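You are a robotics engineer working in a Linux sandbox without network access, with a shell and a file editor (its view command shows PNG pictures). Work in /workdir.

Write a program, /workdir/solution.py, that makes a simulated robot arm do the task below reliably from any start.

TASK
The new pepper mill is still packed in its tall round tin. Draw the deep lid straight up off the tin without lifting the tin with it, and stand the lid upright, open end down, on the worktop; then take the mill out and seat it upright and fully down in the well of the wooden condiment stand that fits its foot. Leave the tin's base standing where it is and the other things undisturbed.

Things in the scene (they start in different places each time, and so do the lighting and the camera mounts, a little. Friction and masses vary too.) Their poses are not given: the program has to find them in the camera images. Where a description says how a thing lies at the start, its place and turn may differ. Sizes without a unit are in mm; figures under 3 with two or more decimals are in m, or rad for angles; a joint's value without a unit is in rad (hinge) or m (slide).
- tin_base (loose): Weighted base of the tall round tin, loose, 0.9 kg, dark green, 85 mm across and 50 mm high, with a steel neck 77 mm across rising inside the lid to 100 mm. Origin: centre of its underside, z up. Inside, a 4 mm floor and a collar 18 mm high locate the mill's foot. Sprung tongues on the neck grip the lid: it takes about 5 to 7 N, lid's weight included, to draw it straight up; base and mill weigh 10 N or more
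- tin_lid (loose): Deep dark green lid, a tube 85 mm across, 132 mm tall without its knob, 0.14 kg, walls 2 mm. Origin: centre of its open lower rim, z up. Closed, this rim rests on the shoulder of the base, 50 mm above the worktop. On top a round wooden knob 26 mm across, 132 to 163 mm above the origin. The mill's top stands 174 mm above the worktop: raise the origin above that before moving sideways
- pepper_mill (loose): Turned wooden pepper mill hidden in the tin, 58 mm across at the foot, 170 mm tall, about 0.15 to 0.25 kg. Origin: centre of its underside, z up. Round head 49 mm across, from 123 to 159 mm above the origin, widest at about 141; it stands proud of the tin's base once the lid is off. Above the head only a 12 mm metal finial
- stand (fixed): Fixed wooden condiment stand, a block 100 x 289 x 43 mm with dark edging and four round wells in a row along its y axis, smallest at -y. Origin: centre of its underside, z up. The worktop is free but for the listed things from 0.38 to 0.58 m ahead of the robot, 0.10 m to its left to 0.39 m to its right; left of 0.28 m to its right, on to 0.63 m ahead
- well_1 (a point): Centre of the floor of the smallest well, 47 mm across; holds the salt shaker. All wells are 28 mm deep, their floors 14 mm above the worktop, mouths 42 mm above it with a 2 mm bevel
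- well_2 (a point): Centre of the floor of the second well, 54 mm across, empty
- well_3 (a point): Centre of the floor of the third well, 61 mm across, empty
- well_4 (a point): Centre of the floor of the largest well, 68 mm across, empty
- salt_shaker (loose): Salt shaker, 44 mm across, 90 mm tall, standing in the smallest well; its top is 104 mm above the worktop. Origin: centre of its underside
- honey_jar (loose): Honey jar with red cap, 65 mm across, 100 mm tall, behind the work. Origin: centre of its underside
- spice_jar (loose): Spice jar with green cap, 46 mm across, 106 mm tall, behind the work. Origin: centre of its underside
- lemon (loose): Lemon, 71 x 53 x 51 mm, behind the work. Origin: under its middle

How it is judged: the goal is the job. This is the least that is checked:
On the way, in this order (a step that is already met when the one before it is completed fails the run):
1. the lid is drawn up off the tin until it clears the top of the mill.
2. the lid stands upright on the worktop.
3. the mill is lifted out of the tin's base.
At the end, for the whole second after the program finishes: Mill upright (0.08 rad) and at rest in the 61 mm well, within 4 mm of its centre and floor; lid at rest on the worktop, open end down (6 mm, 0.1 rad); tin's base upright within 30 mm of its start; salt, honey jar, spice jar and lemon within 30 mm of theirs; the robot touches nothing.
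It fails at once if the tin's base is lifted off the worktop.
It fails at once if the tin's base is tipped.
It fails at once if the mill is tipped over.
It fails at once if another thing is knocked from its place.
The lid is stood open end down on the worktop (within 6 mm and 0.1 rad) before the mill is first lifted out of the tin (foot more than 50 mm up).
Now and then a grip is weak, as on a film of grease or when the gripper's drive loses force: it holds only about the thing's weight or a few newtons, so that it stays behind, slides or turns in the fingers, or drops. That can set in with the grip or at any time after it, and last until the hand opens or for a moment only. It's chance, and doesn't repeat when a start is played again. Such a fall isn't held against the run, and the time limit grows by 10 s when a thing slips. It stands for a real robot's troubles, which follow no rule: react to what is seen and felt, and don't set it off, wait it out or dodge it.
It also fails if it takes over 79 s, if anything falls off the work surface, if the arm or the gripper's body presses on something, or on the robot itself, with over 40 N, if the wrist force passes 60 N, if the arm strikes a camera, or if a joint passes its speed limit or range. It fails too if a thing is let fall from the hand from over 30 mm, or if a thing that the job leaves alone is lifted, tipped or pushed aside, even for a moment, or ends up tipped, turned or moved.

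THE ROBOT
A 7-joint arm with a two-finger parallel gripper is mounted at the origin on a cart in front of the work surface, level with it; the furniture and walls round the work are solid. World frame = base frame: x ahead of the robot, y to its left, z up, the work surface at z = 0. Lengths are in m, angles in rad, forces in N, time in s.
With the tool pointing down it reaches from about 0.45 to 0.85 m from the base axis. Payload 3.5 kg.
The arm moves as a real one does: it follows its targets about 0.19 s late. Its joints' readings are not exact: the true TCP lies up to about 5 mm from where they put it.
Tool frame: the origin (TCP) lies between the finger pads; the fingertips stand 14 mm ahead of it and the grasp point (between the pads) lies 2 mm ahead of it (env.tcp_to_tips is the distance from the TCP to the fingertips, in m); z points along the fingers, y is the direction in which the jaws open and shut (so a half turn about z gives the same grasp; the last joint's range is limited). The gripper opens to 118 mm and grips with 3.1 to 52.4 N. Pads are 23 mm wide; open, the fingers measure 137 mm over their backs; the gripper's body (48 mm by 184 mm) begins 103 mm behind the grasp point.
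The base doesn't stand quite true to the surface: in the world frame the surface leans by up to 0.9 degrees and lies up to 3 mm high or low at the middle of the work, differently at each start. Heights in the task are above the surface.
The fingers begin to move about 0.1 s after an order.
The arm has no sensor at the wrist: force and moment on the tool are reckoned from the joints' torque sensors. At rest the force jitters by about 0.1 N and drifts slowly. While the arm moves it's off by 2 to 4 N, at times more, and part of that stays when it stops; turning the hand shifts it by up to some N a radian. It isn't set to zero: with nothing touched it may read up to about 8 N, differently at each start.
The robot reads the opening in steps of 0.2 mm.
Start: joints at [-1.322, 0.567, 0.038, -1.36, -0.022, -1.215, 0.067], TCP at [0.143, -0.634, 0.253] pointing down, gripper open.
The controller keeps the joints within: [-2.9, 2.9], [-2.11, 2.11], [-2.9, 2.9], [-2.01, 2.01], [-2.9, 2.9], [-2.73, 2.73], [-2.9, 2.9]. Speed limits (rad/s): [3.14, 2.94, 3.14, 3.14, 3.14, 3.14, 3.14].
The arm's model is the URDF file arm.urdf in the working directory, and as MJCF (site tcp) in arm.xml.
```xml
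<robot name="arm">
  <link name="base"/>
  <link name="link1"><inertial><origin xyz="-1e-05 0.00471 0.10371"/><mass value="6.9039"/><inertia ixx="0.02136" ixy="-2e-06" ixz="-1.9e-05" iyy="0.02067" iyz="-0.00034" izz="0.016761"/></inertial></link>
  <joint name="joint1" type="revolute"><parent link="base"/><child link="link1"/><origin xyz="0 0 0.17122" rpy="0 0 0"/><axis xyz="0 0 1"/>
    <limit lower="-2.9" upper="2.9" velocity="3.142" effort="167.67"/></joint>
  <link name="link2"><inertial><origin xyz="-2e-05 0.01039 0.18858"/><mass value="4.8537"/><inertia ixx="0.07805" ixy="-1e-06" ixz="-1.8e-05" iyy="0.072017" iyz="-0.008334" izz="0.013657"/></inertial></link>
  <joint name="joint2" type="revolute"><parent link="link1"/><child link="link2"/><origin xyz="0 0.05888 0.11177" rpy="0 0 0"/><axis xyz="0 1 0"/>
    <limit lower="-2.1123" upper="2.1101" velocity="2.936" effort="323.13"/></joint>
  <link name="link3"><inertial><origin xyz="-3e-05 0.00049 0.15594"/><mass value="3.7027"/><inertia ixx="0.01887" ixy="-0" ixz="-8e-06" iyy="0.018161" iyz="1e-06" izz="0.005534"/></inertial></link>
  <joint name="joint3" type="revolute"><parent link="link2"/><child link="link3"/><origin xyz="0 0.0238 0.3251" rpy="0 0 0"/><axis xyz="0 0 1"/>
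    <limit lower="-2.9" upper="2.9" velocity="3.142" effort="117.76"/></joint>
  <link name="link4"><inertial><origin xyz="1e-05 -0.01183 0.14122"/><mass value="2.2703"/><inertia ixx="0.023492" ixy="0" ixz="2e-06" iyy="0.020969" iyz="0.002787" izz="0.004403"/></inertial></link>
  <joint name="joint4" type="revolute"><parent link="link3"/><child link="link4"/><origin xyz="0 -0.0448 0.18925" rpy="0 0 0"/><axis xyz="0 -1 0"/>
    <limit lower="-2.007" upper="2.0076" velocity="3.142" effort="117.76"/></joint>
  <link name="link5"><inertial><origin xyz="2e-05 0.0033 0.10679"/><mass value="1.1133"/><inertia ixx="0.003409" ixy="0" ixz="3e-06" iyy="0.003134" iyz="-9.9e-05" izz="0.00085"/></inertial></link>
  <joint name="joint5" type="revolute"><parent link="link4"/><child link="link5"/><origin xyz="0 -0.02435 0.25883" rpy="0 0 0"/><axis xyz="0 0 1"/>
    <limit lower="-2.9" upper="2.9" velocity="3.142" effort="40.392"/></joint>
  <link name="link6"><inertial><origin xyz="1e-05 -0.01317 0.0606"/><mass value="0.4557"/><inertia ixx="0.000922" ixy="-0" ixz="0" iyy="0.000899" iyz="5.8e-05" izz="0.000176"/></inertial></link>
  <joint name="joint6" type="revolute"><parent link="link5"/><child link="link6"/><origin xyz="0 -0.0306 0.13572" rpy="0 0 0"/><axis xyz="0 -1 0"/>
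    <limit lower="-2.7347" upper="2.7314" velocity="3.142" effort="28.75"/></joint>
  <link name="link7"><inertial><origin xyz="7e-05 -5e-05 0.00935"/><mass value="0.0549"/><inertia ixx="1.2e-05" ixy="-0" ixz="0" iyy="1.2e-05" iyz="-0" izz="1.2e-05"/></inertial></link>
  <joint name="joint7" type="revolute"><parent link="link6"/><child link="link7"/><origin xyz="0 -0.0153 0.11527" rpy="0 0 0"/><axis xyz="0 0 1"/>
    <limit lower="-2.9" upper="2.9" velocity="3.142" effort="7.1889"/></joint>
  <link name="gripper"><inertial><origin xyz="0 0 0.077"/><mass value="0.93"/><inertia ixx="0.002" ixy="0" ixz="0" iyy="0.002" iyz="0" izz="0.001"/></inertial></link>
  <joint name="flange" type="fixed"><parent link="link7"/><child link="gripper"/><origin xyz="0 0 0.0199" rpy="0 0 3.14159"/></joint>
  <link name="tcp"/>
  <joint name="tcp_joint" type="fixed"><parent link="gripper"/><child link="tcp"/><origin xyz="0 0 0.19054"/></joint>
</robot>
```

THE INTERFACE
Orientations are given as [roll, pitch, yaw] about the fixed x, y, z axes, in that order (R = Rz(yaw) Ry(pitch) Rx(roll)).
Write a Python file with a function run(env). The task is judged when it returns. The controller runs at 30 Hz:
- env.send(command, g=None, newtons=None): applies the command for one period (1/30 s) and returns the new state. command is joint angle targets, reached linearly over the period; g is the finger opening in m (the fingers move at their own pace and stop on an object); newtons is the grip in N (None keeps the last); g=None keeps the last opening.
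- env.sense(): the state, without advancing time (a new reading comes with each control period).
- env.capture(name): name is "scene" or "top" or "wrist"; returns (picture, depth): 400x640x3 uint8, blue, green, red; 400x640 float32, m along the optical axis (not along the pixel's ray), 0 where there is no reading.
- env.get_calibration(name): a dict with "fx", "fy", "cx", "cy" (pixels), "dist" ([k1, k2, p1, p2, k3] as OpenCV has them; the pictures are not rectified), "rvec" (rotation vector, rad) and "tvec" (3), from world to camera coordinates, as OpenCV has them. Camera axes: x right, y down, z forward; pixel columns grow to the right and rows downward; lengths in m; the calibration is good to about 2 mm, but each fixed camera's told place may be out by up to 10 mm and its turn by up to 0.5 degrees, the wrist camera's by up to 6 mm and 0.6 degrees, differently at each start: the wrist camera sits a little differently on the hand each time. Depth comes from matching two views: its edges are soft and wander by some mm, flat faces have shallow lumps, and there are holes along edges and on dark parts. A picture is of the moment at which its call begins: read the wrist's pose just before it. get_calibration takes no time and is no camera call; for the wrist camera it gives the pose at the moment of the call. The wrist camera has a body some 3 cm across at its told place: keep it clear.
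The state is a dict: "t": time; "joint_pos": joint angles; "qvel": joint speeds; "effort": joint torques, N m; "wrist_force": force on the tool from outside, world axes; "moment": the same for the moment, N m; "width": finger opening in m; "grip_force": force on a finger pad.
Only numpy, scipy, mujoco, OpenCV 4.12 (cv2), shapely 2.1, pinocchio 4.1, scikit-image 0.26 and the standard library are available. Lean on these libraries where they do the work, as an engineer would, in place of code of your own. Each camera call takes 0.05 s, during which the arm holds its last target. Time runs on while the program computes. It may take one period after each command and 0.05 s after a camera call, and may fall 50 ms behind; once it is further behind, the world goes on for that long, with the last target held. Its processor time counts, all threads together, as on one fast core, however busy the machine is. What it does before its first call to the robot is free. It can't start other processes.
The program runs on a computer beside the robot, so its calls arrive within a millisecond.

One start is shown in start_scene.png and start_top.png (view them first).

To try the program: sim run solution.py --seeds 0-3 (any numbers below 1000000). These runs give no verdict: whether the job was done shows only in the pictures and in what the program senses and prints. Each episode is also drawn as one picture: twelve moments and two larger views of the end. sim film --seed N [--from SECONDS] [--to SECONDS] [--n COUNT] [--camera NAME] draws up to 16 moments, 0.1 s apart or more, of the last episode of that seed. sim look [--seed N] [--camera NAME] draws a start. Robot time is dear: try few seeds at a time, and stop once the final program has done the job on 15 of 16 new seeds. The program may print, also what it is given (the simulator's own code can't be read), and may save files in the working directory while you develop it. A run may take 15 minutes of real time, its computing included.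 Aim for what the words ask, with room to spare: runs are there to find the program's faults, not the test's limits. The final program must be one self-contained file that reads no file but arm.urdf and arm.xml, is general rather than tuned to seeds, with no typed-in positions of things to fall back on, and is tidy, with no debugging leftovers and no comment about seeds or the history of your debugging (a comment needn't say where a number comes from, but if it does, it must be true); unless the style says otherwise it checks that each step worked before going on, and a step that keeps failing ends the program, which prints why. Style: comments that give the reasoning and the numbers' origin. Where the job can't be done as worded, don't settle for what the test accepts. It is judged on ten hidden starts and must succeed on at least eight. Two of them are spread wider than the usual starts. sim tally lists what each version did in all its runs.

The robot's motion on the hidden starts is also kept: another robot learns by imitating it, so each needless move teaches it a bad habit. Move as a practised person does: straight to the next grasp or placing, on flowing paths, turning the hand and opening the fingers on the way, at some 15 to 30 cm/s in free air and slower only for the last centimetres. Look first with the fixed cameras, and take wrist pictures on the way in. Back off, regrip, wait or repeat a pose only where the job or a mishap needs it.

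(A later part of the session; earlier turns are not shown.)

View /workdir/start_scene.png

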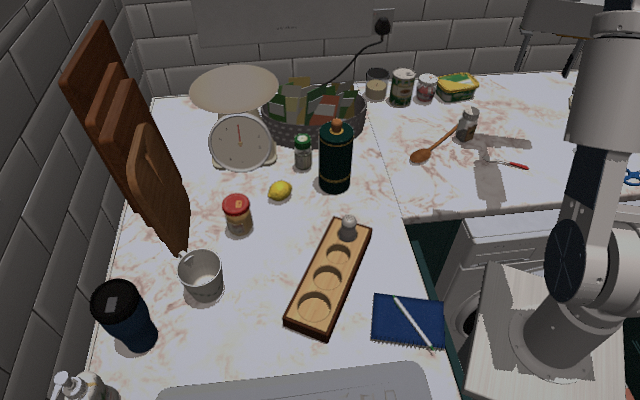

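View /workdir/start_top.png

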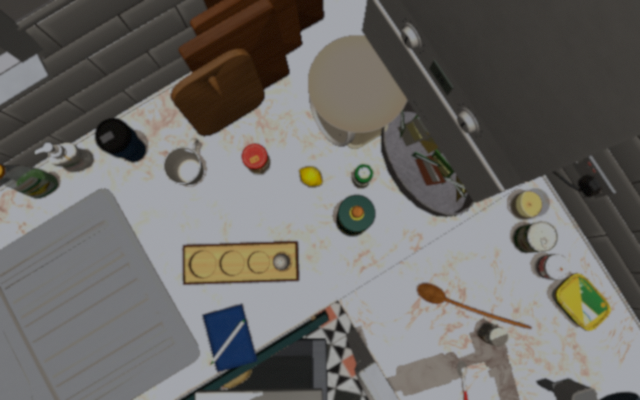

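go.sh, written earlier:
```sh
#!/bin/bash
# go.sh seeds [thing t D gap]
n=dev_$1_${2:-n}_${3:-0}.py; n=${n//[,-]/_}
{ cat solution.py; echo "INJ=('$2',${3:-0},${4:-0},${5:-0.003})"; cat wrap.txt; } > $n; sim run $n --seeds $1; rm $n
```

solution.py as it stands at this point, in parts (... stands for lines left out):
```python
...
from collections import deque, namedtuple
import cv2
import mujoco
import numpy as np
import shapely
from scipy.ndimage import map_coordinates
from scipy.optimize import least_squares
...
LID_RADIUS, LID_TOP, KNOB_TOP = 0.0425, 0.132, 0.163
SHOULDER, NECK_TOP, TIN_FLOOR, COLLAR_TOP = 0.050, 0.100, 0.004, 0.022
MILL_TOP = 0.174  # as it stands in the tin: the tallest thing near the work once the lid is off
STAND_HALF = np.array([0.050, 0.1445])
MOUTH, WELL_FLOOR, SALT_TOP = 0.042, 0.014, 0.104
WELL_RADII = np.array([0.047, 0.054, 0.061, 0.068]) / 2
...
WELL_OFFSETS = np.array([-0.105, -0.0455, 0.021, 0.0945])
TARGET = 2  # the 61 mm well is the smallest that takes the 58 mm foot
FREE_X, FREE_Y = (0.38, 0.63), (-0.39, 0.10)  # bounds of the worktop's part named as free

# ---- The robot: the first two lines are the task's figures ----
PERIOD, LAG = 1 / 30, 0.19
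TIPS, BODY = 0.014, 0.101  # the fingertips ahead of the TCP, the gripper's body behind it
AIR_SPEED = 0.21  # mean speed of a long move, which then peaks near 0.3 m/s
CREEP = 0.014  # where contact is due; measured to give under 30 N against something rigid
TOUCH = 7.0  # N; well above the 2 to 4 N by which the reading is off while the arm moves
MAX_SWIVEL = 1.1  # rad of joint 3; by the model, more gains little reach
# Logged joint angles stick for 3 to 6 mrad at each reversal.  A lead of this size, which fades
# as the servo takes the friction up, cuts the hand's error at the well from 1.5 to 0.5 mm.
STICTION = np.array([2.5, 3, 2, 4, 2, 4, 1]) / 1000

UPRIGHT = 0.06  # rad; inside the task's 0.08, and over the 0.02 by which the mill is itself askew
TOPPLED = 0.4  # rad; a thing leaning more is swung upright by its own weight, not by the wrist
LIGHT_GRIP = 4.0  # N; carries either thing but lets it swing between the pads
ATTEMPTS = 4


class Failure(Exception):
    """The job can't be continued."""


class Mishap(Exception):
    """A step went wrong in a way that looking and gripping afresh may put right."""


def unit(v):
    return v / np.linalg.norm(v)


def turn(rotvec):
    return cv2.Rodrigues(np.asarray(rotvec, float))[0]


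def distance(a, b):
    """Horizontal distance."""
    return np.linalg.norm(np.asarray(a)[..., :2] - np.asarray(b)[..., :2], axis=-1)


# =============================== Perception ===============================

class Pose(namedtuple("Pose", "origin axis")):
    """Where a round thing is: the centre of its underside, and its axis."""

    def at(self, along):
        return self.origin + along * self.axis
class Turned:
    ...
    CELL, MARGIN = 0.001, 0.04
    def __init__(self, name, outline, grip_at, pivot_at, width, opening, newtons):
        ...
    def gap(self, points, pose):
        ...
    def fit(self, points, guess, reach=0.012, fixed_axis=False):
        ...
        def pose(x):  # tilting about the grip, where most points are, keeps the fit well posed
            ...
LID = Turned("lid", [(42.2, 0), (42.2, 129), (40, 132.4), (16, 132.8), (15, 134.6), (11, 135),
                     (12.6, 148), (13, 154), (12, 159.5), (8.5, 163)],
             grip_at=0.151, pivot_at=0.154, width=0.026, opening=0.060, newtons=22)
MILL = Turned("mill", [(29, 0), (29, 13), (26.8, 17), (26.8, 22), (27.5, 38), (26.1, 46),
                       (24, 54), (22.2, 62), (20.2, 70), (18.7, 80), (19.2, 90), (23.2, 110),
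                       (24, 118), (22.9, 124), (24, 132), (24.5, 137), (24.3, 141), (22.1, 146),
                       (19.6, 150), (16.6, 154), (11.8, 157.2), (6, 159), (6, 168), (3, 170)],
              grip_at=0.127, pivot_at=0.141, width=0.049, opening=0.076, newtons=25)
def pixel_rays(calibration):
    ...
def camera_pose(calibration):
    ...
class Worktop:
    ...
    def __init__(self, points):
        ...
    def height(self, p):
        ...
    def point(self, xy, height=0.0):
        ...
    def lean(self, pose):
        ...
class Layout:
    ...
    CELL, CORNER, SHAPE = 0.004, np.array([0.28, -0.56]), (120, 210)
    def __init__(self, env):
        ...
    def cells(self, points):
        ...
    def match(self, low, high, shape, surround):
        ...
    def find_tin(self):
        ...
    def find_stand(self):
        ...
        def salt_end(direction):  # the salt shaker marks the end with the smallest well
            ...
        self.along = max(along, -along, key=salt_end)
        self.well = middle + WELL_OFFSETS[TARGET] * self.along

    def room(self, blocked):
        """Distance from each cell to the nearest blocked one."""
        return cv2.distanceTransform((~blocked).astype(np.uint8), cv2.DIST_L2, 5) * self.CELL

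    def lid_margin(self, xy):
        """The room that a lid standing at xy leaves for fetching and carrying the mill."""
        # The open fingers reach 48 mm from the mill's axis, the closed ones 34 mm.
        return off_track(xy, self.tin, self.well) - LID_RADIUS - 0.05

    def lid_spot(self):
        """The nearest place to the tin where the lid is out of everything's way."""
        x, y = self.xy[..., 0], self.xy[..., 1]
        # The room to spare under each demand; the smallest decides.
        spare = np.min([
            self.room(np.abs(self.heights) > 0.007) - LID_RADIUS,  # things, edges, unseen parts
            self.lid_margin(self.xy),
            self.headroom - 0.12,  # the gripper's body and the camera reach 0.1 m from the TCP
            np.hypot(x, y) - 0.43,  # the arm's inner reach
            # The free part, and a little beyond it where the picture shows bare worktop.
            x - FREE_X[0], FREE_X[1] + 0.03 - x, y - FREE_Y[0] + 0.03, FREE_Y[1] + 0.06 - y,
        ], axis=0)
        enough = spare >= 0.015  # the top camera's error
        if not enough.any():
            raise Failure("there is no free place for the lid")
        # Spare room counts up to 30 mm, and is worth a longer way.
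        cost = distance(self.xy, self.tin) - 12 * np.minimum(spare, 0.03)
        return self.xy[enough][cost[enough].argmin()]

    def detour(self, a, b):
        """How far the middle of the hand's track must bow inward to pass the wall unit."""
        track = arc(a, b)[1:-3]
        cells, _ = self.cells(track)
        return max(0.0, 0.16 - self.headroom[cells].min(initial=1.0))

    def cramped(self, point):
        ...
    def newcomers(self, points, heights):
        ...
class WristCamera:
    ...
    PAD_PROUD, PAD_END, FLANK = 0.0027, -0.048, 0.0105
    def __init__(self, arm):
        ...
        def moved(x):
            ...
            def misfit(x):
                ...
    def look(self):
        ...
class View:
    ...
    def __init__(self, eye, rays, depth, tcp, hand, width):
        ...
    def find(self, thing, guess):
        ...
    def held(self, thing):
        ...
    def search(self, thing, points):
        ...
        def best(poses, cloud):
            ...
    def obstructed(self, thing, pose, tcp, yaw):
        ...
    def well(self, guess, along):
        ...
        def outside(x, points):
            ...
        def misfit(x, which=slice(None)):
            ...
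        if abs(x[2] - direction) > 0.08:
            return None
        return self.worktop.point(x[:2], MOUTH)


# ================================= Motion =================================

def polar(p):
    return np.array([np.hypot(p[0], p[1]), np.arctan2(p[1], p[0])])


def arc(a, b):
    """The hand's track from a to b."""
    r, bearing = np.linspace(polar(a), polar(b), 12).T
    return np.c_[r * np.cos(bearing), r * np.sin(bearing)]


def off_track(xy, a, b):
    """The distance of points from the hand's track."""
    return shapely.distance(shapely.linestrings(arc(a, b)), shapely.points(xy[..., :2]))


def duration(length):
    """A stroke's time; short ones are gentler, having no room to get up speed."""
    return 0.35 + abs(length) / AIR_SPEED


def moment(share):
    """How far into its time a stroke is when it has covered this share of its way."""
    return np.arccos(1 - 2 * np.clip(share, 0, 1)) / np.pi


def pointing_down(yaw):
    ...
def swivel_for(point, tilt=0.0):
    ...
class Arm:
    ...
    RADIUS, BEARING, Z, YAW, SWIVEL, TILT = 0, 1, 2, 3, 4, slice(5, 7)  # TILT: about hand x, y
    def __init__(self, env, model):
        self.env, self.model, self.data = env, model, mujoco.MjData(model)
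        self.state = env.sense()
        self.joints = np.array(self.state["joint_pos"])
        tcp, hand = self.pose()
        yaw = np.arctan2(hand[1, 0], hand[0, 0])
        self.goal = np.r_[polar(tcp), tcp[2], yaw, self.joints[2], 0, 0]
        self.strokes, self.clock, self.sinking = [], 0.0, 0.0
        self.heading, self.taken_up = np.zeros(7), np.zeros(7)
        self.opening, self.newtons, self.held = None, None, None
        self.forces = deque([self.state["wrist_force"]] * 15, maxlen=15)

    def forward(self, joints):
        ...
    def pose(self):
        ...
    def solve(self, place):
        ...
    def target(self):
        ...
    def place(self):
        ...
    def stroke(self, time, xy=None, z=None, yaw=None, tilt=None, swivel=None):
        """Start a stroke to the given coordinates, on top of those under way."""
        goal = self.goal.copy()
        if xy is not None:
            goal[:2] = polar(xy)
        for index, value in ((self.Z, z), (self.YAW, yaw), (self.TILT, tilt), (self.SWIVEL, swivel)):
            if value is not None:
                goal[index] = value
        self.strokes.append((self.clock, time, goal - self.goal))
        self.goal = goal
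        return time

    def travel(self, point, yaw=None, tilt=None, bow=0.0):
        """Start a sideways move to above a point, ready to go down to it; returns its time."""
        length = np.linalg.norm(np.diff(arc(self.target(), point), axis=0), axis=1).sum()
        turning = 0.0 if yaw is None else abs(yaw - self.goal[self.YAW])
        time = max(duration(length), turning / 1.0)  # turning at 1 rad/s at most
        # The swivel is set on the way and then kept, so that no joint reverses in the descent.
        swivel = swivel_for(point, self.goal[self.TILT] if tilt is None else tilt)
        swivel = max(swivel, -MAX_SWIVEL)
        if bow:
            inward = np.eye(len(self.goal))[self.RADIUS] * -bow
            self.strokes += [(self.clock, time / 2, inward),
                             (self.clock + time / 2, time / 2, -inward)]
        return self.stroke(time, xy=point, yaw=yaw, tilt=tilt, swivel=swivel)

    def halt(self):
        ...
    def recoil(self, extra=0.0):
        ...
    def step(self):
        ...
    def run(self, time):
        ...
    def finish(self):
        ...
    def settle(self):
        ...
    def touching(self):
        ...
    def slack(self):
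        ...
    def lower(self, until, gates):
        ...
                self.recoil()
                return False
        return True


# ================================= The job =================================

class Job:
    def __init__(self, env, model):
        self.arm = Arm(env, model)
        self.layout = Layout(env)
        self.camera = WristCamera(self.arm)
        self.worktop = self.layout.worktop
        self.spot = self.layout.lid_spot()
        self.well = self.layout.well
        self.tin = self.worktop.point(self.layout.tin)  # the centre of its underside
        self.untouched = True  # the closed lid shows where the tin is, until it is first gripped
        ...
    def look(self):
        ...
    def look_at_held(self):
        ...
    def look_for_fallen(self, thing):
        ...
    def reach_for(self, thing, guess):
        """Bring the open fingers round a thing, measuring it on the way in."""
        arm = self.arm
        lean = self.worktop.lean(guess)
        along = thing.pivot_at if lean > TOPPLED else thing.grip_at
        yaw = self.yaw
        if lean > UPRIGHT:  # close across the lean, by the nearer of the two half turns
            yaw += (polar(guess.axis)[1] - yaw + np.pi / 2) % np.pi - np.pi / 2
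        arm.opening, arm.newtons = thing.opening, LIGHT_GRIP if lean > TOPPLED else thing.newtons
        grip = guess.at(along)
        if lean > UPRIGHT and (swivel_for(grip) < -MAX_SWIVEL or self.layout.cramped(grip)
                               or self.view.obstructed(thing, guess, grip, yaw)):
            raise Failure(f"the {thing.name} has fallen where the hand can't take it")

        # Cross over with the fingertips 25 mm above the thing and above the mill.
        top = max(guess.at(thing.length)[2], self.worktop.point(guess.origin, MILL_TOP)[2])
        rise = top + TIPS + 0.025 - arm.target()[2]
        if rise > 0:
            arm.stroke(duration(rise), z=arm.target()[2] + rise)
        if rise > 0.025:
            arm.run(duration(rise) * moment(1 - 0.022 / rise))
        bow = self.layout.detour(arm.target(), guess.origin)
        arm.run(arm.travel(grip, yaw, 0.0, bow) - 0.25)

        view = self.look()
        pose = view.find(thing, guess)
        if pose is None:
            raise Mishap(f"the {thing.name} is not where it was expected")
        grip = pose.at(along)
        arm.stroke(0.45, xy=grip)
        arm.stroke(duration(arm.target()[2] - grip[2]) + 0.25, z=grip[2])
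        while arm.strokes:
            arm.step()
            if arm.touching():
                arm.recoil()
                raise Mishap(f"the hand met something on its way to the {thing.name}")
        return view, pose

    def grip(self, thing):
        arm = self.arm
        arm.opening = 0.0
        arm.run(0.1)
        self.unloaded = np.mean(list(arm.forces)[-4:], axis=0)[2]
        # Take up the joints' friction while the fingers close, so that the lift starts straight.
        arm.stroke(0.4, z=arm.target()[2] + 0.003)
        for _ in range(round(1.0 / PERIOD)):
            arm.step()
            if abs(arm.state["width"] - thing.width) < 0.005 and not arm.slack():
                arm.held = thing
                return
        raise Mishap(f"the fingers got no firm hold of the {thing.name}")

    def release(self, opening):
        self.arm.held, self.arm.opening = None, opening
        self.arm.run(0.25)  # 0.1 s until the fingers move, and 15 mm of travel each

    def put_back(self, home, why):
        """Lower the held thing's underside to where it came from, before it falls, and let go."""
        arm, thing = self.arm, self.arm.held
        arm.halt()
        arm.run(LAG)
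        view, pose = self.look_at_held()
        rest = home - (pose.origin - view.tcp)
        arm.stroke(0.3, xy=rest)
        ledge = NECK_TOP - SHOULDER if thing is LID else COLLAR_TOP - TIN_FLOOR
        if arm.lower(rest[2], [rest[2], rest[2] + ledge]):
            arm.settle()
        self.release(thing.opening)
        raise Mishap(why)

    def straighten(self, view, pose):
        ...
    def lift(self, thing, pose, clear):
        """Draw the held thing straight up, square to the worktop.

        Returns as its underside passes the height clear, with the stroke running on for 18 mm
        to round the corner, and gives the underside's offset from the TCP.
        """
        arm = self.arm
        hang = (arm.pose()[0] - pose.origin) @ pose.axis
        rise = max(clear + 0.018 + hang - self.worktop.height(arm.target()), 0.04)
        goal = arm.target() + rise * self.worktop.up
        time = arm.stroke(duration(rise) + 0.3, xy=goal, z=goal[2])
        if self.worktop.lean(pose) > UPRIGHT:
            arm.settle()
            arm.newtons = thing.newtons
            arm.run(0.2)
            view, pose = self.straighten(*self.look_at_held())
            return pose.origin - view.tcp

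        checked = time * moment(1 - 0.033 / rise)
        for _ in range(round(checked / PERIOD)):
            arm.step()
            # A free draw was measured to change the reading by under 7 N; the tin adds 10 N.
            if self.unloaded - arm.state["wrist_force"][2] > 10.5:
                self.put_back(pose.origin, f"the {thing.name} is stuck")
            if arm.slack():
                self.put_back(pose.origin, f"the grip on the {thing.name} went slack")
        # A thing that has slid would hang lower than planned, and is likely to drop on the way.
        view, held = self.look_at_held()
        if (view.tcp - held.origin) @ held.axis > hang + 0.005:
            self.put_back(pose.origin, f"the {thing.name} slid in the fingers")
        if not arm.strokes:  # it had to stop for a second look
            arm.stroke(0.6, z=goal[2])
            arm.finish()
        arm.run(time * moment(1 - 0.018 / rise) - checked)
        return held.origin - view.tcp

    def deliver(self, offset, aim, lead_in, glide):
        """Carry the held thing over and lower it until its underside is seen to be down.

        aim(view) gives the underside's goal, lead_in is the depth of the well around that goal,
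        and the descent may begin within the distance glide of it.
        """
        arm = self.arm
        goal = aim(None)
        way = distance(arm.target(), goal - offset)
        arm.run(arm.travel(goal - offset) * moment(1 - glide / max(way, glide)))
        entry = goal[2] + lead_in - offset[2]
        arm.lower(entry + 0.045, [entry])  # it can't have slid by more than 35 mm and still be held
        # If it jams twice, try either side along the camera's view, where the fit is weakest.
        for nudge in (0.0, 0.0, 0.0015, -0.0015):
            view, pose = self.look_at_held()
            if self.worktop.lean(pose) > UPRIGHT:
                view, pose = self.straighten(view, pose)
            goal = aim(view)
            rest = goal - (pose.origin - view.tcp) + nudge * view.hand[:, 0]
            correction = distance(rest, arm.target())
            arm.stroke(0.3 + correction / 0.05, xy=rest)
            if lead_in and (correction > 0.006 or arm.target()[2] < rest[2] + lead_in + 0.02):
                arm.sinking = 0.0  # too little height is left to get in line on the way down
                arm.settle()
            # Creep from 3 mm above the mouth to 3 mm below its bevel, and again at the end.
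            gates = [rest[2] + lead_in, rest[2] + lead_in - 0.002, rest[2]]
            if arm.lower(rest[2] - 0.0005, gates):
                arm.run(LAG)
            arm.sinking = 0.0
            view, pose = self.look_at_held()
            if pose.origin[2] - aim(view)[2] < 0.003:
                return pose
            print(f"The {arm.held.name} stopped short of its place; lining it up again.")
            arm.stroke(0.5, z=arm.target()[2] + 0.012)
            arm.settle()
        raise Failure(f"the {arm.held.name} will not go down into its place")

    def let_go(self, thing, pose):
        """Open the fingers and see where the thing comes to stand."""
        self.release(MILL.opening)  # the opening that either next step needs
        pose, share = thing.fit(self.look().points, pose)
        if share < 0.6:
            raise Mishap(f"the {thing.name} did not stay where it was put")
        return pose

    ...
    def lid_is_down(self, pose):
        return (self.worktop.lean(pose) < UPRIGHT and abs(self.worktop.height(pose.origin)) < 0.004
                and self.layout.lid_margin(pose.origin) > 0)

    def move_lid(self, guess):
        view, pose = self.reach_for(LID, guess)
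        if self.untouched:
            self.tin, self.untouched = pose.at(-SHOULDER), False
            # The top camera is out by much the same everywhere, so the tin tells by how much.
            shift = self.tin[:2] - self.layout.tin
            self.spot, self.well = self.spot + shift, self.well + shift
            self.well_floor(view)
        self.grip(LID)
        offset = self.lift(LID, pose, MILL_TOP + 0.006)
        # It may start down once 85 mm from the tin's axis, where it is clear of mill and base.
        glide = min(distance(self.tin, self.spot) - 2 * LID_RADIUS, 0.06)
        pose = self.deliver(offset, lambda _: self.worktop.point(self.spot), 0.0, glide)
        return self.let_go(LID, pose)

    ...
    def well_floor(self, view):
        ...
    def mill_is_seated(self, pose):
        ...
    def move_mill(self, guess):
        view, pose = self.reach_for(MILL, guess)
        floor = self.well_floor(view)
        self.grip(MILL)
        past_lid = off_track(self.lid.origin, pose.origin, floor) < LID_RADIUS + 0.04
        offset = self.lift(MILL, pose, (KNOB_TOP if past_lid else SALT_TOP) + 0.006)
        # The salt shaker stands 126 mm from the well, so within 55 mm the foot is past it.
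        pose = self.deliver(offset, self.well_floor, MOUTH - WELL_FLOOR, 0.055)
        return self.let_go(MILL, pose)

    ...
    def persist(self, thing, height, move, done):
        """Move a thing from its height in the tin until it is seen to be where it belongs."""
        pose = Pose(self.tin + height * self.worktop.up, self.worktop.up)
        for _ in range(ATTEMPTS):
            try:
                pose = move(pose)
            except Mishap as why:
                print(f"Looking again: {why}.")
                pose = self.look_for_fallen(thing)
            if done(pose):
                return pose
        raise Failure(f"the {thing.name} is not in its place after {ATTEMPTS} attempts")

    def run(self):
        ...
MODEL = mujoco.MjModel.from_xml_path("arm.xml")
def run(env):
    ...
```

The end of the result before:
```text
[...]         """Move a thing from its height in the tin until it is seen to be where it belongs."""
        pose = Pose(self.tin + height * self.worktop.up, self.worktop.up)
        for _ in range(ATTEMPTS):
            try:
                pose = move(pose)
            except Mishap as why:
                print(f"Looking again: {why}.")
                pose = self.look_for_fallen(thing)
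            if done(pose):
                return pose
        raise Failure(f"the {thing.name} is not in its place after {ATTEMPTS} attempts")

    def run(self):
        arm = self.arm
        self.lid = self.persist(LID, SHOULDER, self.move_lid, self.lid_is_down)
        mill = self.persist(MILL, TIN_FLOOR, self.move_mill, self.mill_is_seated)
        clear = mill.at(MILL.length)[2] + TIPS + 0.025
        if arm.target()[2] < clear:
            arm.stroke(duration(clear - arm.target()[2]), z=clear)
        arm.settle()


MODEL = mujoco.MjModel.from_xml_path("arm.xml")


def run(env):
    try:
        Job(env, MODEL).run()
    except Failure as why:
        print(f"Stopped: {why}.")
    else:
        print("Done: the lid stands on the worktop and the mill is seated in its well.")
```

```bash
cd /workdir; python - <<'E'
s=open('solution.py').read()
def rep(a,b):
    global s
    assert s.count(a)==1,(s.count(a),a)
    s=s.replace(a,b)
def between(a,b,new):
    global s
    i=s.index(a);j=s.index(b,i)
    s=s[:i]+new+s[j:]
rep('''may put right."""
''','''may put right."""

    def __init__(self, why, pose=None):
        super().__init__(why)
        self.pose = pose  # where the thing now stands, if that is known
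''')
rep('''        self.release(thing.opening)
        raise Mishap(why)''','''        raise Mishap(why, self.let_go(thing, Pose(home, pose.axis), thing.opening))''')
rep('''    def release(self, opening):
        self.arm.held, self.arm.opening = None, opening
        self.arm.run(0.25)  # 0.1 s until the fingers move, and 15 mm of travel each

''','')
between("    def let_go","        if share < 0.6:",'''    def let_go(self, thing, pose, opening):
        """Open the fingers and see where the thing comes to stand."""
        self.arm.held, self.arm.opening = None, opening
        self.arm.run(0.25)  # the fingers take 0.1 s to start, and are well clear by then
        pose, share = thing.fit(self.look().points, pose)
''')
rep("self.let_go(LID, pose)","self.let_go(LID, pose, MILL.opening)  # ready for the next grasp")
rep("self.let_go(MILL, pose)","self.let_go(MILL, pose, MILL.opening)")
rep('''        raise Mishap(why, self.let_go(thing, Pose(home, pose.axis), thing.opening))''','''        pose = Pose(arm.pose()[0] + offset, pose.axis)
        raise Mishap(why, self.let_go(thing, pose, thing.opening))''')
rep("        rest = home - (pose.origin - view.tcp)\n","        offset = pose.origin - view.tcp\n        rest = home - offset\n")
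rep('''            except Mishap as why:
                print(f"Looking again: {why}.")
                pose = self.look_for_fallen(thing)''','''            except Mishap as mishap:
                print(f"Trying again: {mishap}.")
                pose = mishap.pose or self.look_for_fallen(thing)''')
rep('''        rise = top + TIPS + 0.025 - arm.target()[2]
''','''        rise = top + TIPS + 0.025 - arm.target()[2]
        if lean < UPRIGHT and distance(arm.target(), grip) < 0.01:
            rise = 0.0  # the fingers are round it already
''')
between("    def lid_margin","    def lid_spot","")
rep("self.lid_margin(self.xy),","lid_margin(self.xy, self.tin, self.well),")
rep("self.layout.lid_margin(pose.origin) > 0","lid_margin(pose.origin, self.tin, self.well) > 0")
# the shared geometry goes with the other helpers
between("def polar(p):","def duration","")
rep('''# =============================== Perception''','''def polar(p):
    return np.array([np.hypot(p[0], p[1]), np.arctan2(p[1], p[0])])


def arc(a, b):
    """The hand's track from a to b."""
    r, bearing = np.linspace(polar(a), polar(b), 12).T
    return np.c_[r * np.cos(bearing), r * np.sin(bearing)]


def off_track(xy, a, b):
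    """The distance of points from the hand's track."""
    return shapely.distance(shapely.linestrings(arc(a, b)), shapely.points(xy[..., :2]))


def lid_margin(xy, tin, well):
    """The room that a lid standing at xy leaves for fetching and carrying the mill."""
    return off_track(xy, tin, well) - LID_RADIUS - 0.05  # the open fingers reach 48 mm


# =============================== Perception''')
rep("0.16 - self.headroom[cells].min(initial=1.0))","0.14 - self.headroom[cells].min(initial=1.0))  # the hand needs 0.1 m")
rep("range(round(1.0 / PERIOD))","range(round(0.6 / PERIOD))")
rep('''        for index, value in ((self.Z, z), (self.YAW, yaw), (self.TILT, tilt), (self.SWIVEL, swivel)):''','''        for index, value in ((self.Z, z), (self.YAW, yaw), (self.TILT, tilt),
                             (self.SWIVEL, swivel)):''')
rep('''        time = max(duration(length), turning / 1.0)  # turning at 1 rad/s at most''','''        time = max(duration(length), turning / TURN_SPEED)''')
rep("CREEP = 0.014","TURN_SPEED = 1.0  # rad/s, mean; its peak is half the joints' limit\nCREEP = 0.014")
rep('''        if self.worktop.lean(pose) > UPRIGHT:
            arm.settle()
            arm.newtons''','''        if self.worktop.lean(pose) > UPRIGHT:  # let it swing out, then hold it firmly and upright
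            arm.settle()
            arm.newtons''')
rep('''        self.heading, self.taken_up = np.zeros(7), np.zeros(7)
''','''        # Which way each joint last moved (-1 to 1), and how far its servo has caught up with that.
        self.heading, self.taken_up = np.zeros(7), np.zeros(7)
''')
rep('''class Job:
''','''class Job:
    """Lid off, lid down, mill out, mill in: each checked, and tried afresh after a mishap."""

''')
open('solution.py','w').write(s)
w=open('wrap.txt').read()
w=w.replace("_lg2(s,th,p):\n    p=_lg(s,th,p)","_lg2(s,th,p,o):\n    p=_lg(s,th,p,o)")
open('wrap.txt','w').write(w)
E
awk 'length>100{print FILENAME":"FNR": "$0}' solution.py; python -m pyflakes solution.py 2>&1 | head; sed -n 1,520p solution.py; ./go.sh 23 lid 0.15 0.9 -0.001 >o1 & ./go.sh 24 mill 0.6 0.5 -0.003 > o2 & wait; cat o1 o2
```

```text
"""Unpack the pepper mill from its tin and seat it in the condiment stand.

The top camera gives the layout to about a centimetre.  The mill has only 1.5 mm of play in
its well, so everything fine is measured with the wrist camera on the way in.  That camera is
first calibrated on the robot's own fingers, and the held mill and the well are then measured
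in one and the same picture, so that the arm's own error of up to 5 mm drops out.

Lengths are in m, angles in rad.  "Height" is height above the worktop, z is the world's z.
"""
from collections import deque, namedtuple

import cv2
import mujoco
import numpy as np
import shapely
from scipy.ndimage import map_coordinates
from scipy.optimize import least_squares

cv2.setNumThreads(1)  # all threads are charged to the clock, so more of them gain nothing

# ---- The things: sizes from the task's description unless noted ----
LID_RADIUS, LID_TOP, KNOB_TOP = 0.0425, 0.132, 0.163
SHOULDER, NECK_TOP, TIN_FLOOR, COLLAR_TOP = 0.050, 0.100, 0.004, 0.022
MILL_TOP = 0.174  # as it stands in the tin: the tallest thing near the work once the lid is off
STAND_HALF = np.array([0.050, 0.1445])
MOUTH, WELL_FLOOR, SALT_TOP = 0.042, 0.014, 0.104
WELL_RADII = np.array([0.047, 0.054, 0.061, 0.068]) / 2
# Along the stand from its middle; wrist pictures show 9 mm of wood between the wells.
WELL_OFFSETS = np.array([-0.105, -0.0455, 0.021, 0.0945])
TARGET = 2  # the 61 mm well is the smallest that takes the 58 mm foot
FREE_X, FREE_Y = (0.38, 0.63), (-0.39, 0.10)  # bounds of the worktop's part named as free

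# ---- The robot: the first two lines are the task's figures ----
PERIOD, LAG = 1 / 30, 0.19
TIPS, BODY = 0.014, 0.101  # the fingertips ahead of the TCP, the gripper's body behind it
AIR_SPEED = 0.21  # mean speed of a long move, which then peaks near 0.3 m/s
TURN_SPEED = 1.0  # rad/s, mean; its peak is half the joints' limit
CREEP = 0.014  # where contact is due; measured to give under 30 N against something rigid
TOUCH = 7.0  # N; well above the 2 to 4 N by which the reading is off while the arm moves
MAX_SWIVEL = 1.1  # rad of joint 3; by the model, more gains little reach
# Logged joint angles stick for 3 to 6 mrad at each reversal.  A lead of this size, which fades
# as the servo takes the friction up, cuts the hand's error at the well from 1.5 to 0.5 mm.
STICTION = np.array([2.5, 3, 2, 4, 2, 4, 1]) / 1000

UPRIGHT = 0.06  # rad; inside the task's 0.08, and over the 0.02 by which the mill is itself askew
TOPPLED = 0.4  # rad; a thing leaning more is swung upright by its own weight, not by the wrist
LIGHT_GRIP = 4.0  # N; carries either thing but lets it swing between the pads
ATTEMPTS = 4


class Failure(Exception):
    """The job can't be continued."""


class Mishap(Exception):
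    """A step went wrong in a way that looking and gripping afresh may put right."""

    def __init__(self, why, pose=None):
        super().__init__(why)
        self.pose = pose  # where the thing now stands, if that is known


def unit(v):
    return v / np.linalg.norm(v)


def turn(rotvec):
    return cv2.Rodrigues(np.asarray(rotvec, float))[0]


def distance(a, b):
    """Horizontal distance."""
    return np.linalg.norm(np.asarray(a)[..., :2] - np.asarray(b)[..., :2], axis=-1)


def polar(p):
    return np.array([np.hypot(p[0], p[1]), np.arctan2(p[1], p[0])])


def arc(a, b):
    """The hand's track from a to b."""
    r, bearing = np.linspace(polar(a), polar(b), 12).T
    return np.c_[r * np.cos(bearing), r * np.sin(bearing)]


def off_track(xy, a, b):
    """The distance of points from the hand's track."""
    return shapely.distance(shapely.linestrings(arc(a, b)), shapely.points(xy[..., :2]))


def lid_margin(xy, tin, well):
    """The room that a lid standing at xy leaves for fetching and carrying the mill."""
    return off_track(xy, tin, well) - LID_RADIUS - 0.05  # the open fingers reach 48 mm


# =============================== Perception ===============================

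class Pose(namedtuple("Pose", "origin axis")):
    """Where a round thing is: the centre of its underside, and its axis."""

    def at(self, along):
        return self.origin + along * self.axis


class Turned:
    """A round thing, given by its outline as (radius, height) in mm, and how it is gripped."""

    CELL, MARGIN = 0.001, 0.04

    def __init__(self, name, outline, grip_at, pivot_at, width, opening, newtons):
        self.name, self.grip_at, self.pivot_at, self.width = name, grip_at, pivot_at, width
        self.opening, self.newtons = opening, newtons
        outline = np.array(outline) / 1000
        self.radius, self.length = outline.max(axis=0)
        # Signed distance to the surface, tabulated over (radius, height).
        r, z = np.meshgrid(np.arange(0, self.radius + self.MARGIN, self.CELL),
                           np.arange(-self.MARGIN, self.length + self.MARGIN, self.CELL),
                           indexing="ij")
        section = shapely.Polygon(np.vstack([outline, outline[::-1] * [-1, 1]]))
        self.table = shapely.distance(section.boundary, shapely.points(r, z))
        self.table[shapely.contains_xy(section, r, z)] *= -1

    def gap(self, points, pose):
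        v = points - pose.origin
        z = v @ pose.axis
        r = np.linalg.norm(v - np.outer(z, pose.axis), axis=1)
        return map_coordinates(self.table, [r / self.CELL, (z + self.MARGIN) / self.CELL],
                               order=1, mode="nearest")

    def fit(self, points, guess, reach=0.012, fixed_axis=False):
        """Fit the pose to the points within reach of the guess.

        Returns the pose and the share of those points that lie on it (0 if they are too few).
        """
        points = points[np.linalg.norm(points - guess.at(self.length / 2), axis=1) < 0.12]
        points = points[np.abs(self.gap(points, guess)) < reach]
        if len(points) < 100:
            return guess, 0.0
        points = points[::1 + len(points) // 1200].astype(float)
        across = np.linalg.svd(guess.axis[None])[2][1:]

        def pose(x):  # tilting about the grip, where most points are, keeps the fit well posed
            axis = guess.axis if fixed_axis else unit(guess.axis + x[3:] @ across / 0.1)
            return Pose(guess.at(self.grip_at) + x[:3] - self.grip_at * axis, axis)

        x = np.zeros(3 if fixed_axis else 5)
        for scale in (250 * reach, 0.7):  # mm: first capture the thing, then shed stray points
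            x = least_squares(lambda mm: 1000 * self.gap(points, pose(mm / 1000)), x,
                              loss="cauchy", f_scale=scale, ftol=1e-3, max_nfev=12).x
        best = pose(x / 1000)
        return best, np.mean(np.abs(self.gap(points, best)) < 0.002)


# The outlines' main sizes are the task's; the curves between were traced from wrist pictures.
# The lid is held by its knob with the fingertips 5 mm above its top.  The mill is held deep,
# with the pads over head and shoulder and the fingertips 17 mm above the tin's neck.  Each can
# pivot at its widest part.  The grips are three times the 7 N that drawing the lid takes.
LID = Turned("lid", [(42.2, 0), (42.2, 129), (40, 132.4), (16, 132.8), (15, 134.6), (11, 135),
                     (12.6, 148), (13, 154), (12, 159.5), (8.5, 163)],
             grip_at=0.151, pivot_at=0.154, width=0.026, opening=0.060, newtons=22)
MILL = Turned("mill", [(29, 0), (29, 13), (26.8, 17), (26.8, 22), (27.5, 38), (26.1, 46),
                       (24, 54), (22.2, 62), (20.2, 70), (18.7, 80), (19.2, 90), (23.2, 110),
                       (24, 118), (22.9, 124), (24, 132), (24.5, 137), (24.3, 141), (22.1, 146),
                       (19.6, 150), (16.6, 154), (11.8, 157.2), (6, 159), (6, 168), (3, 170)],
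              grip_at=0.127, pivot_at=0.141, width=0.049, opening=0.076, newtons=25)


def pixel_rays(calibration):
    """For each pixel, the camera-frame point at a depth of 1."""
    c = calibration
    matrix = np.array([[c["fx"], 0, c["cx"]], [0, c["fy"], c["cy"]], [0, 0, 1]])
    pixels = np.dstack(np.meshgrid(np.arange(640), np.arange(400))).astype(np.float32)
    xy = cv2.undistortPoints(pixels.reshape(-1, 1, 2), matrix, np.asarray(c["dist"]))
    return np.dstack([xy.reshape(400, 640, 2), np.ones((400, 640), np.float32)])


def camera_pose(calibration):
    rotation = turn(calibration["rvec"]).T
    return -rotation @ calibration["tvec"], rotation


class Worktop:
    """The worktop's plane, fitted to the points over the free part of it."""

    def __init__(self, points):
        x, y, z = points.T
        points = points[(x > FREE_X[0]) & (x < FREE_X[1] + 0.04) & (y > FREE_Y[0] - 0.04)
                        & (y < FREE_Y[1] + 0.04) & (np.abs(z) < 0.03)]
        if len(points) < 100:
            raise Failure("the worktop is not in view")
        terms = np.c_[points[:, :2], np.ones(len(points))]
        self.plane = np.array([0, 0, np.median(points[:, 2])])
        for tolerance in (0.012, 0.006, 0.004, 0.003):
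            flat = np.abs(terms @ self.plane - points[:, 2]) < tolerance
            self.plane = np.linalg.lstsq(terms[flat], points[flat, 2], rcond=None)[0]
        self.up = unit(np.r_[-self.plane[:2], 1])

    def height(self, p):
        a, b, c = self.plane.tolist()
        return p[..., 2] - a * p[..., 0] - b * p[..., 1] - c

    def point(self, xy, height=0.0):
        return np.r_[xy[:2], self.plane @ np.r_[xy[:2], 1] + height]

    def lean(self, pose):
        return np.arccos(np.clip(pose.axis @ self.up, -1, 1))


class Layout:
    """A height map from the top camera, and the tin and the stand found in it."""

    CELL, CORNER, SHAPE = 0.004, np.array([0.28, -0.56]), (120, 210)

    def __init__(self, env):
        calibration = env.get_calibration("top")
        depth = env.capture("top")[1]
        eye, rotation = camera_pose(calibration)
        points = (pixel_rays(calibration) * depth[..., None])[depth > 0] @ rotation.T + eye
        self.worktop = Worktop(points[::7])
        self.xy = self.CORNER + self.CELL * (np.indices(self.SHAPE).transpose(1, 2, 0) + 0.5)
        cells, inside = self.cells(points)
        heights = np.full(self.SHAPE, -1, np.float32)  # -1: not seen
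        np.maximum.at(heights, cells, self.worktop.height(points[inside]).astype(np.float32))
        self.heights = cv2.medianBlur(heights, 3)
        self.headroom = self.room(self.heights > 0.25)  # the wall unit hangs at hand height
        self.find_tin()
        self.find_stand()

    def cells(self, points):
        ij = np.floor((points[:, :2] - self.CORNER) / self.CELL).astype(int)
        inside = np.all((ij >= 0) & (ij < self.SHAPE), axis=1)
        return tuple(ij[inside].T), inside

    def match(self, low, high, shape, surround):
        """Best place for a shape whose top lies between two heights and whose surround doesn't."""
        band = ((self.heights > low) & (self.heights < high)).astype(np.float32)
        kernel = (2.0 * shape - surround).astype(np.float32) / shape.sum()
        score = cv2.filter2D(band, -1, kernel, borderType=cv2.BORDER_CONSTANT)
        return score.max(), self.xy.reshape(-1, 2)[score.argmax()]

    def find_tin(self):
        r = np.hypot(*(np.indices((37, 37)) - 18)) * self.CELL
        score, self.tin = self.match(SHOULDER + LID_TOP - 0.02, SHOULDER + KNOB_TOP + 0.015,
                                     r < LID_RADIUS, r < LID_RADIUS + 0.028)
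        if score < 0.5:
            raise Failure("the top camera does not show the tin")

    def find_stand(self):
        grid = (np.indices((81, 81)).transpose(1, 2, 0) - 40) * self.CELL
        found = []
        for yaw in np.radians(np.arange(0, 180, 3)):
            along = np.array([-np.sin(yaw), np.cos(yaw)])
            local = np.abs(grid @ np.array([[along[1], -along[0]], along]).T)
            outside = np.maximum(local[..., 0] - STAND_HALF[0], local[..., 1] - STAND_HALF[1])
            found.append((*self.match(MOUTH - 0.011, MOUTH + 0.014, outside < 0, outside < 0.01),
                          along))
        score, middle, along = max(found, key=lambda f: f[0])
        if score < 0.35:  # the wells take up a third of the top, so a clear view scores 0.6
            raise Failure("the top camera does not show the stand")

        def salt_end(direction):  # the salt shaker marks the end with the smallest well
            near = distance(self.xy, middle + WELL_OFFSETS[0] * direction) < WELL_RADII[0]
            return np.sum(self.heights[near] > MOUTH + 0.02)

        self.along = max(along, -along, key=salt_end)
        self.well = middle + WELL_OFFSETS[TARGET] * self.along

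    def room(self, blocked):
        """Distance from each cell to the nearest blocked one."""
        return cv2.distanceTransform((~blocked).astype(np.uint8), cv2.DIST_L2, 5) * self.CELL

    def lid_spot(self):
        """The nearest place to the tin where the lid is out of everything's way."""
        x, y = self.xy[..., 0], self.xy[..., 1]
        # The room to spare under each demand; the smallest decides.
        spare = np.min([
            self.room(np.abs(self.heights) > 0.007) - LID_RADIUS,  # things, edges, unseen parts
            lid_margin(self.xy, self.tin, self.well),
            self.headroom - 0.12,  # the gripper's body and the camera reach 0.1 m from the TCP
            np.hypot(x, y) - 0.43,  # the arm's inner reach
            # The free part, and a little beyond it where the picture shows bare worktop.
            x - FREE_X[0], FREE_X[1] + 0.03 - x, y - FREE_Y[0] + 0.03, FREE_Y[1] + 0.06 - y,
        ], axis=0)
        enough = spare >= 0.015  # the top camera's error
        if not enough.any():
            raise Failure("there is no free place for the lid")
        # Spare room counts up to 30 mm, and is worth a longer way.
        cost = distance(self.xy, self.tin) - 12 * np.minimum(spare, 0.03)
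        return self.xy[enough][cost[enough].argmin()]

    def detour(self, a, b):
        """How far the middle of the hand's track must bow inward to pass the wall unit."""
        track = arc(a, b)[1:-3]
        cells, _ = self.cells(track)
        return max(0.0, 0.14 - self.headroom[cells].min(initial=1.0))  # the hand needs 0.1 m

    def cramped(self, point):
        """Whether the hand over a point would be off the map or touch the wall unit."""
        return self.headroom[self.cells(point[None])[0]].max(initial=0.0) < 0.105

    def newcomers(self, points, heights):
        """The biggest patch of points that stand where the map had nothing, bar the tin."""
        known = np.where(distance(self.xy, self.tin) < LID_RADIUS + 0.02, 0, self.heights)
        known = cv2.dilate(known.astype(np.float32), np.ones((9, 9)))  # the cameras' errors
        cells, inside = self.cells(points)
        points = points[inside][heights[inside] > known[cells] + 0.012]
        cells, _ = self.cells(points)
        taken = np.zeros(self.SHAPE, np.uint8)
        taken[cells] = 1
        patch = cv2.connectedComponents(cv2.dilate(taken, np.ones((3, 3))))[1][cells]
        return points[patch == np.bincount(patch, minlength=1).argmax()]


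class WristCamera:
    """The wrist camera, with its told mounting corrected by a look at the open fingers."""

    # Measured in wrist pictures, as means over several mountings: the pads stand 2.7 mm proud of
    # the fingers and end 48 mm behind the TCP, and the fingers' flanks face the camera at 10.5 mm.
    PAD_PROUD, PAD_END, FLANK = 0.0027, -0.048, 0.0105

    def __init__(self, arm):
        self.arm = arm
        tcp, hand = arm.pose()
        calibration = arm.env.get_calibration("wrist")
        half = arm.state["width"] / 2
        depth = arm.env.capture("wrist")[1]
        self.rays = pixel_rays(calibration)
        eye, rotation = camera_pose(calibration)
        eye, rotation = hand.T @ (eye - tcp), hand.T @ rotation

        near = cv2.erode((depth < 0.23).astype(np.uint8), np.ones((5, 5))).astype(bool)
        points = (self.rays * depth[..., None])[near & (depth > 0)] @ rotation.T + eye
        points = points[(points[:, 2] > -0.085) & (points[:, 2] < 0.012)
                        & (np.abs(points[:, 0]) < 0.025)]
        left = points[:, 1] > 0
        if min(left.sum(), (~left).sum()) < 500:
            raise Failure("the wrist camera does not show the fingers")

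        def moved(x):
            return points @ turn(x[2:]).T + np.r_[x[:2], 0]

        x = np.r_[self.FLANK - np.percentile(points[:, 0], 90),
                  -(np.median(points[left, 1]) + np.median(points[~left, 1])) / 2, 0, 0, 0]
        for _ in range(2):  # sort the points onto the faces, fit, and sort again
            across, side, ahead = moved(x).T
            depth_in = np.abs(side) - half
            inner = (np.abs(across) < 0.008) & (np.abs(depth_in - 0.001) < 0.004)
            pad = inner & (ahead > self.PAD_END + 0.008) & (ahead < 0.004)
            finger = inner & (ahead < self.PAD_END - 0.010)
            flank = ((depth_in > 0.004) & (depth_in < 0.009) & (ahead < 0.004)
                     & (np.abs(across - self.FLANK) < 0.003))

            def misfit(x):
                q = moved(x)
                return np.r_[np.abs(q[pad, 1]) - half, q[flank, 0] - self.FLANK,
                             np.abs(q[finger, 1]) - half - self.PAD_PROUD]

            x = least_squares(misfit, x, loss="soft_l1", f_scale=0.0004, ftol=1e-4,
                              x_scale=[1, 1, 20, 20, 20]).x
        # Those faces all run along the fingers; the step at the pads' end fixes that direction.
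        _, side, ahead = moved(x)[inner].T
        on_pad = np.abs(side) - half < self.PAD_PROUD / 2
        steps = self.PAD_END + np.arange(-0.008, 0.008, 0.0002)
        step = steps[np.argmin([np.sum((ahead > s) != on_pad) for s in steps])]
        self.eye = turn(x[2:]) @ eye + np.r_[x[:2], self.PAD_END - step]
        self.rotation = turn(x[2:]) @ rotation

    def look(self):
        self.arm.state = self.arm.env.sense()
        tcp, hand = self.arm.pose()
        depth = self.arm.env.capture("wrist")[1]
        rays = cv2.transform(self.rays, hand @ self.rotation)
        return View(tcp + hand @ self.eye, rays, depth, tcp, hand, self.arm.state["width"])


class View:
    """One wrist picture as world points, with the hand's pose at that moment."""

    def __init__(self, eye, rays, depth, tcp, hand, width):
        self.eye, self.rays, self.seen, self.tcp, self.hand = eye, rays, depth > 0, tcp, hand
        self.image = rays * depth[..., None] + eye.astype(np.float32)
        self.worktop = Worktop(self.image[::4, ::4][self.seen[::4, ::4]])
        self.heights = self.worktop.height(self.image)
        # Things on the worktop: without the hand, and without the smear along depth edges.
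        smooth = cv2.morphologyEx(depth, cv2.MORPH_GRADIENT, np.ones((3, 3))) < 0.02
        points = self.image[smooth & self.seen & (self.heights > 0.008) & (depth > 0.1)]
        across, side, ahead = ((points - tcp) @ hand).T
        fingers = ((np.abs(across) < 0.016) & (ahead < TIPS + 0.004)
                   & (np.abs(np.abs(side) - width / 2 - 0.007) < 0.009))
        self.points = points[~fingers & (ahead > -0.06)]

    def find(self, thing, guess):
        """Place a thing whose axis is known and whose top lies within 25 mm of the guess."""
        tip = guess.at(thing.length - 0.005)
        near = self.points[np.linalg.norm(self.points - tip, axis=1) < 0.04] - tip
        top = near[np.abs(near @ guess.axis) < 0.012]
        if len(top) < 20:
            return None
        shift = np.median(top, axis=0)
        shift -= (shift @ guess.axis) * guess.axis
        pose, share = thing.fit(self.points, Pose(guess.origin + shift, guess.axis),
                                fixed_axis=True)
        return pose if share > 0.5 else None

    def held(self, thing):
        """The pose of the thing in the fingers, in which it may have slid or turned."""
        for pitch, reach in ((0, 0.012), (0, 0.03), (0.3, 0.03), (-0.3, 0.03), (0.6, 0.03),
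                             (-0.6, 0.03)):
            axis = self.hand @ turn([0, pitch, 0]) @ [0, 0, -1]
            pose, _ = thing.fit(self.points, Pose(self.tcp - thing.grip_at * axis, axis), reach)
            pose, share = thing.fit(self.points, pose, 0.008)
            if share > 0.8 and np.linalg.norm(pose.at(thing.grip_at) - self.tcp) < 0.05:
                return pose
        return None

    def search(self, thing, points):
        """The pose of a fallen thing, from a patch of points that is all its own."""
        if len(points) < 200:
            return None
        points = points[::1 + len(points) // 600]
        low, high = np.percentile(points, [1, 99], axis=0)
        top = np.median(points[points[:, 2] > high[2] - 0.006], axis=0)
        tries = [Pose(top - [0, 0, thing.length], np.array([0.0, 0.0, 1.0]))]
        for bearing in np.arange(8) * np.pi / 4:
            level = np.array([np.cos(bearing), np.sin(bearing), 0])
            middle = np.r_[(low + high)[:2] / 2, high[2] - thing.radius]
            tries.append(Pose(middle - level * thing.length / 2, level))
            for lean in (0.4, 0.9):
                axis = np.sin(lean) * level + [0, 0, np.cos(lean)]
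                tries.append(Pose(top - thing.length * axis, axis))

        def best(poses, cloud):
            return max(poses, key=lambda pose: np.sum(np.abs(thing.gap(cloud, pose)) < 0.002))

        pose = best([thing.fit(points, guess, reach=0.035)[0] for guess in tries], points)
        # The patch lacks whatever lies close to other things, and may then fit as well shifted
        # along the axis or end for end.  All the points around decide that.
        around = self.points[np.linalg.norm(self.points - points.mean(axis=0), axis=1) < 0.16]
        around = around[::1 + len(around) // 6000]
        tries = [Pose(pose.at(thing.length * (1 - way) / 2 + shift), way * pose.axis)
                 for way in (1, -1) for shift in (-0.03, -0.015, 0, 0.015, 0.03)]
        pose = best([thing.fit(around, guess, reach=0.006)[0] for guess in tries], around)
        explained = np.mean(np.abs(thing.gap(points, pose)) < 0.002) > 0.7
        return pose if explained and self.worktop.height(pose.origin) > -0.005 else None

    def obstructed(self, thing, pose, tcp, yaw):
        """Whether the open hand, pointing down, would meet anything else on its way to tcp."""
        others = self.points[thing.gap(self.points, pose) > 0.006]
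        across, side, above = ((others - tcp) @ turn([0, 0, yaw])).T
        across, side = np.abs(across), np.abs(side)
        fingers = (across < 0.014) & (side < thing.opening / 2 + 0.012) & (above > -TIPS)
        body = (across < 0.03) & (side < 0.1) & (above > BODY - 0.008)
        return np.sum(fingers | body) > 30

    def well(self, guess, along):
        """The centre of the target well's mouth, from the rims of the empty wells.

        All three are fitted as one pattern, since a held mill hides much of its own well.
        """
        halfway = (MOUTH + WELL_FLOOR) / 2
        low = (self.seen & (self.heights < halfway)).astype(np.uint8)
        high = (self.seen & (self.heights >= halfway)).astype(np.uint8)
        above = (self.seen & (self.heights > MOUTH + 0.008)).astype(np.uint8)
        cross = cv2.getStructuringElement(cv2.MORPH_CROSS, (3, 3))
        edge = (cv2.dilate(low, cross) & high) | (cv2.dilate(high, cross) & low)
        rays = self.rays[edge > cv2.dilate(above, np.ones((9, 9)))].astype(float)
        # A ray reaches the lower half of a well if it passes inside it both at the foot of the
        # bevel and halfway down; on the edge it just grazes one of the two circles.
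        fall = rays @ self.worktop.up
        upper, lower = (self.eye[:2] + rays[:, :2]
                        * ((h - self.worktop.height(self.eye)) / fall)[:, None]
                        for h in (MOUTH - 0.002, halfway))
        offsets, radii = WELL_OFFSETS[1:] - WELL_OFFSETS[TARGET], WELL_RADII[1:]

        def outside(x, points):
            """How far points lie outside each well, for the pattern at (x, y, direction)."""
            centres = x[:2] + np.outer(offsets, [np.cos(x[2]), np.sin(x[2])])
            return distance(points[..., None, :], centres) - radii

        def misfit(x, which=slice(None)):
            return np.maximum(outside(x, upper[which]), outside(x, lower[which])).min(axis=-1)

        # The stand's outer edge is only 16 mm from the rims and would capture a fit started from
        # the top camera's place, so first try all shifts up to 21 mm for the most edge on the rims.
        direction = polar(along)[1]
        x = np.r_[guess[:2], direction]
        near = upper[np.abs(misfit(x)) < 0.03]
        shifts = (np.indices((15, 15)).reshape(2, -1).T - 7) * 0.003
        gaps = outside(x, near[::1 + len(near) // 300] - shifts[:, None]).min(axis=-1)
        x[:2] += shifts[np.sum(np.abs(gaps) < 0.003, axis=1).argmax()]
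        for reach, scale in ((0.006, 0.002), (0.004, 0.001)):
            which = np.abs(misfit(x)) < reach
            if which.sum() < 150:
                return None
            x = least_squares(misfit, x, args=(which,), loss="cauchy", f_scale=scale,
                              x_scale=[1, 1, 10], ftol=1e-3, max_nfev=12).x
        # A true fit keeps the top camera's direction, and has floor, not top, inside both of
        # the target's neighbours.
        low = self.image[::3, ::3][(self.seen & (self.heights < MOUTH + 0.008))[::3, ::3]]
        low = low[distance(low, x) < 0.12]
        for inside in (outside(x, low) < -0.004).T[[0, 2]]:
            floor = np.abs(self.worktop.height(low[inside]) - WELL_FLOOR) < 0.008
            if floor.sum() < max(10, 0.8 * len(floor)):
                return None
        if abs(x[2] - direction) > 0.08:
            return None
        return self.worktop.point(x[:2], MOUTH)


# ================================= Motion =================================

def duration(length):
    """A stroke's time; short ones are gentler, having no room to get up speed."""
    return 0.35 + abs(length) / AIR_SPEED


def moment(share):
    """How far into its time a stroke is when it has covered this share of its way."""
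    return np.arccos(1 - 2 * np.clip(share, 0, 1)) / np.pi

seed 23: ran (22.47 s, 0.13 s of it while the program computed)
  peaks (forces smoothed over 0.04 s; joint_speed as a share of its limit): {'wrist_N': 3.42, 'joint_speed': 0.29}
  printed:
    [4.2] inject at 4.15
    [5.6] lid h 0.0497 lean 0.003 off well 0.2564
    [5.6] Trying again: the grip on the lid went slack.
    [8.0] lid h 0.0498 lean 0.007 off well 0.2559
    [8.0] Trying again: the grip on the lid went slack.
    [13.0] lid h -0.0003 lean 0.000 off well 0.2542
    [20.2] mill h 0.0138 lean 0.022 off well 0.0022
    [21.2] Done: the lid stands on the worktop and the mill is seated in its well.
    [21.2] log d/r215837172.pkl t=21.2
seed 23 drawn, picture: /workdir/pics/film_43_23.png
1 run
seed 24: ran (23.02 s, 0.07 s of it while the program computed)
  peaks (forces smoothed over 0.04 s; joint_speed as a share of its limit): {'wrist_N': 11.9, 'joint_speed': 0.27}
  printed:
    [8.9] lid h 0.0004 lean 0.001 off well 0.3753
    [12.0] inject at 12.01
    [14.5] mill h 0.0047 lean 0.012 off well 0.3483
    [14.5] Trying again: the grip on the mill went slack.
    [20.7] mill h 0.0148 lean 0.014 off well 0.0010
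    [21.7] Done: the lid stands on the worktop and the mill is seated in its well.
    [21.7] log d/r215827272.pkl t=21.7
seed 24 drawn, picture: /workdir/pics/film_42_24.png
1 run
```

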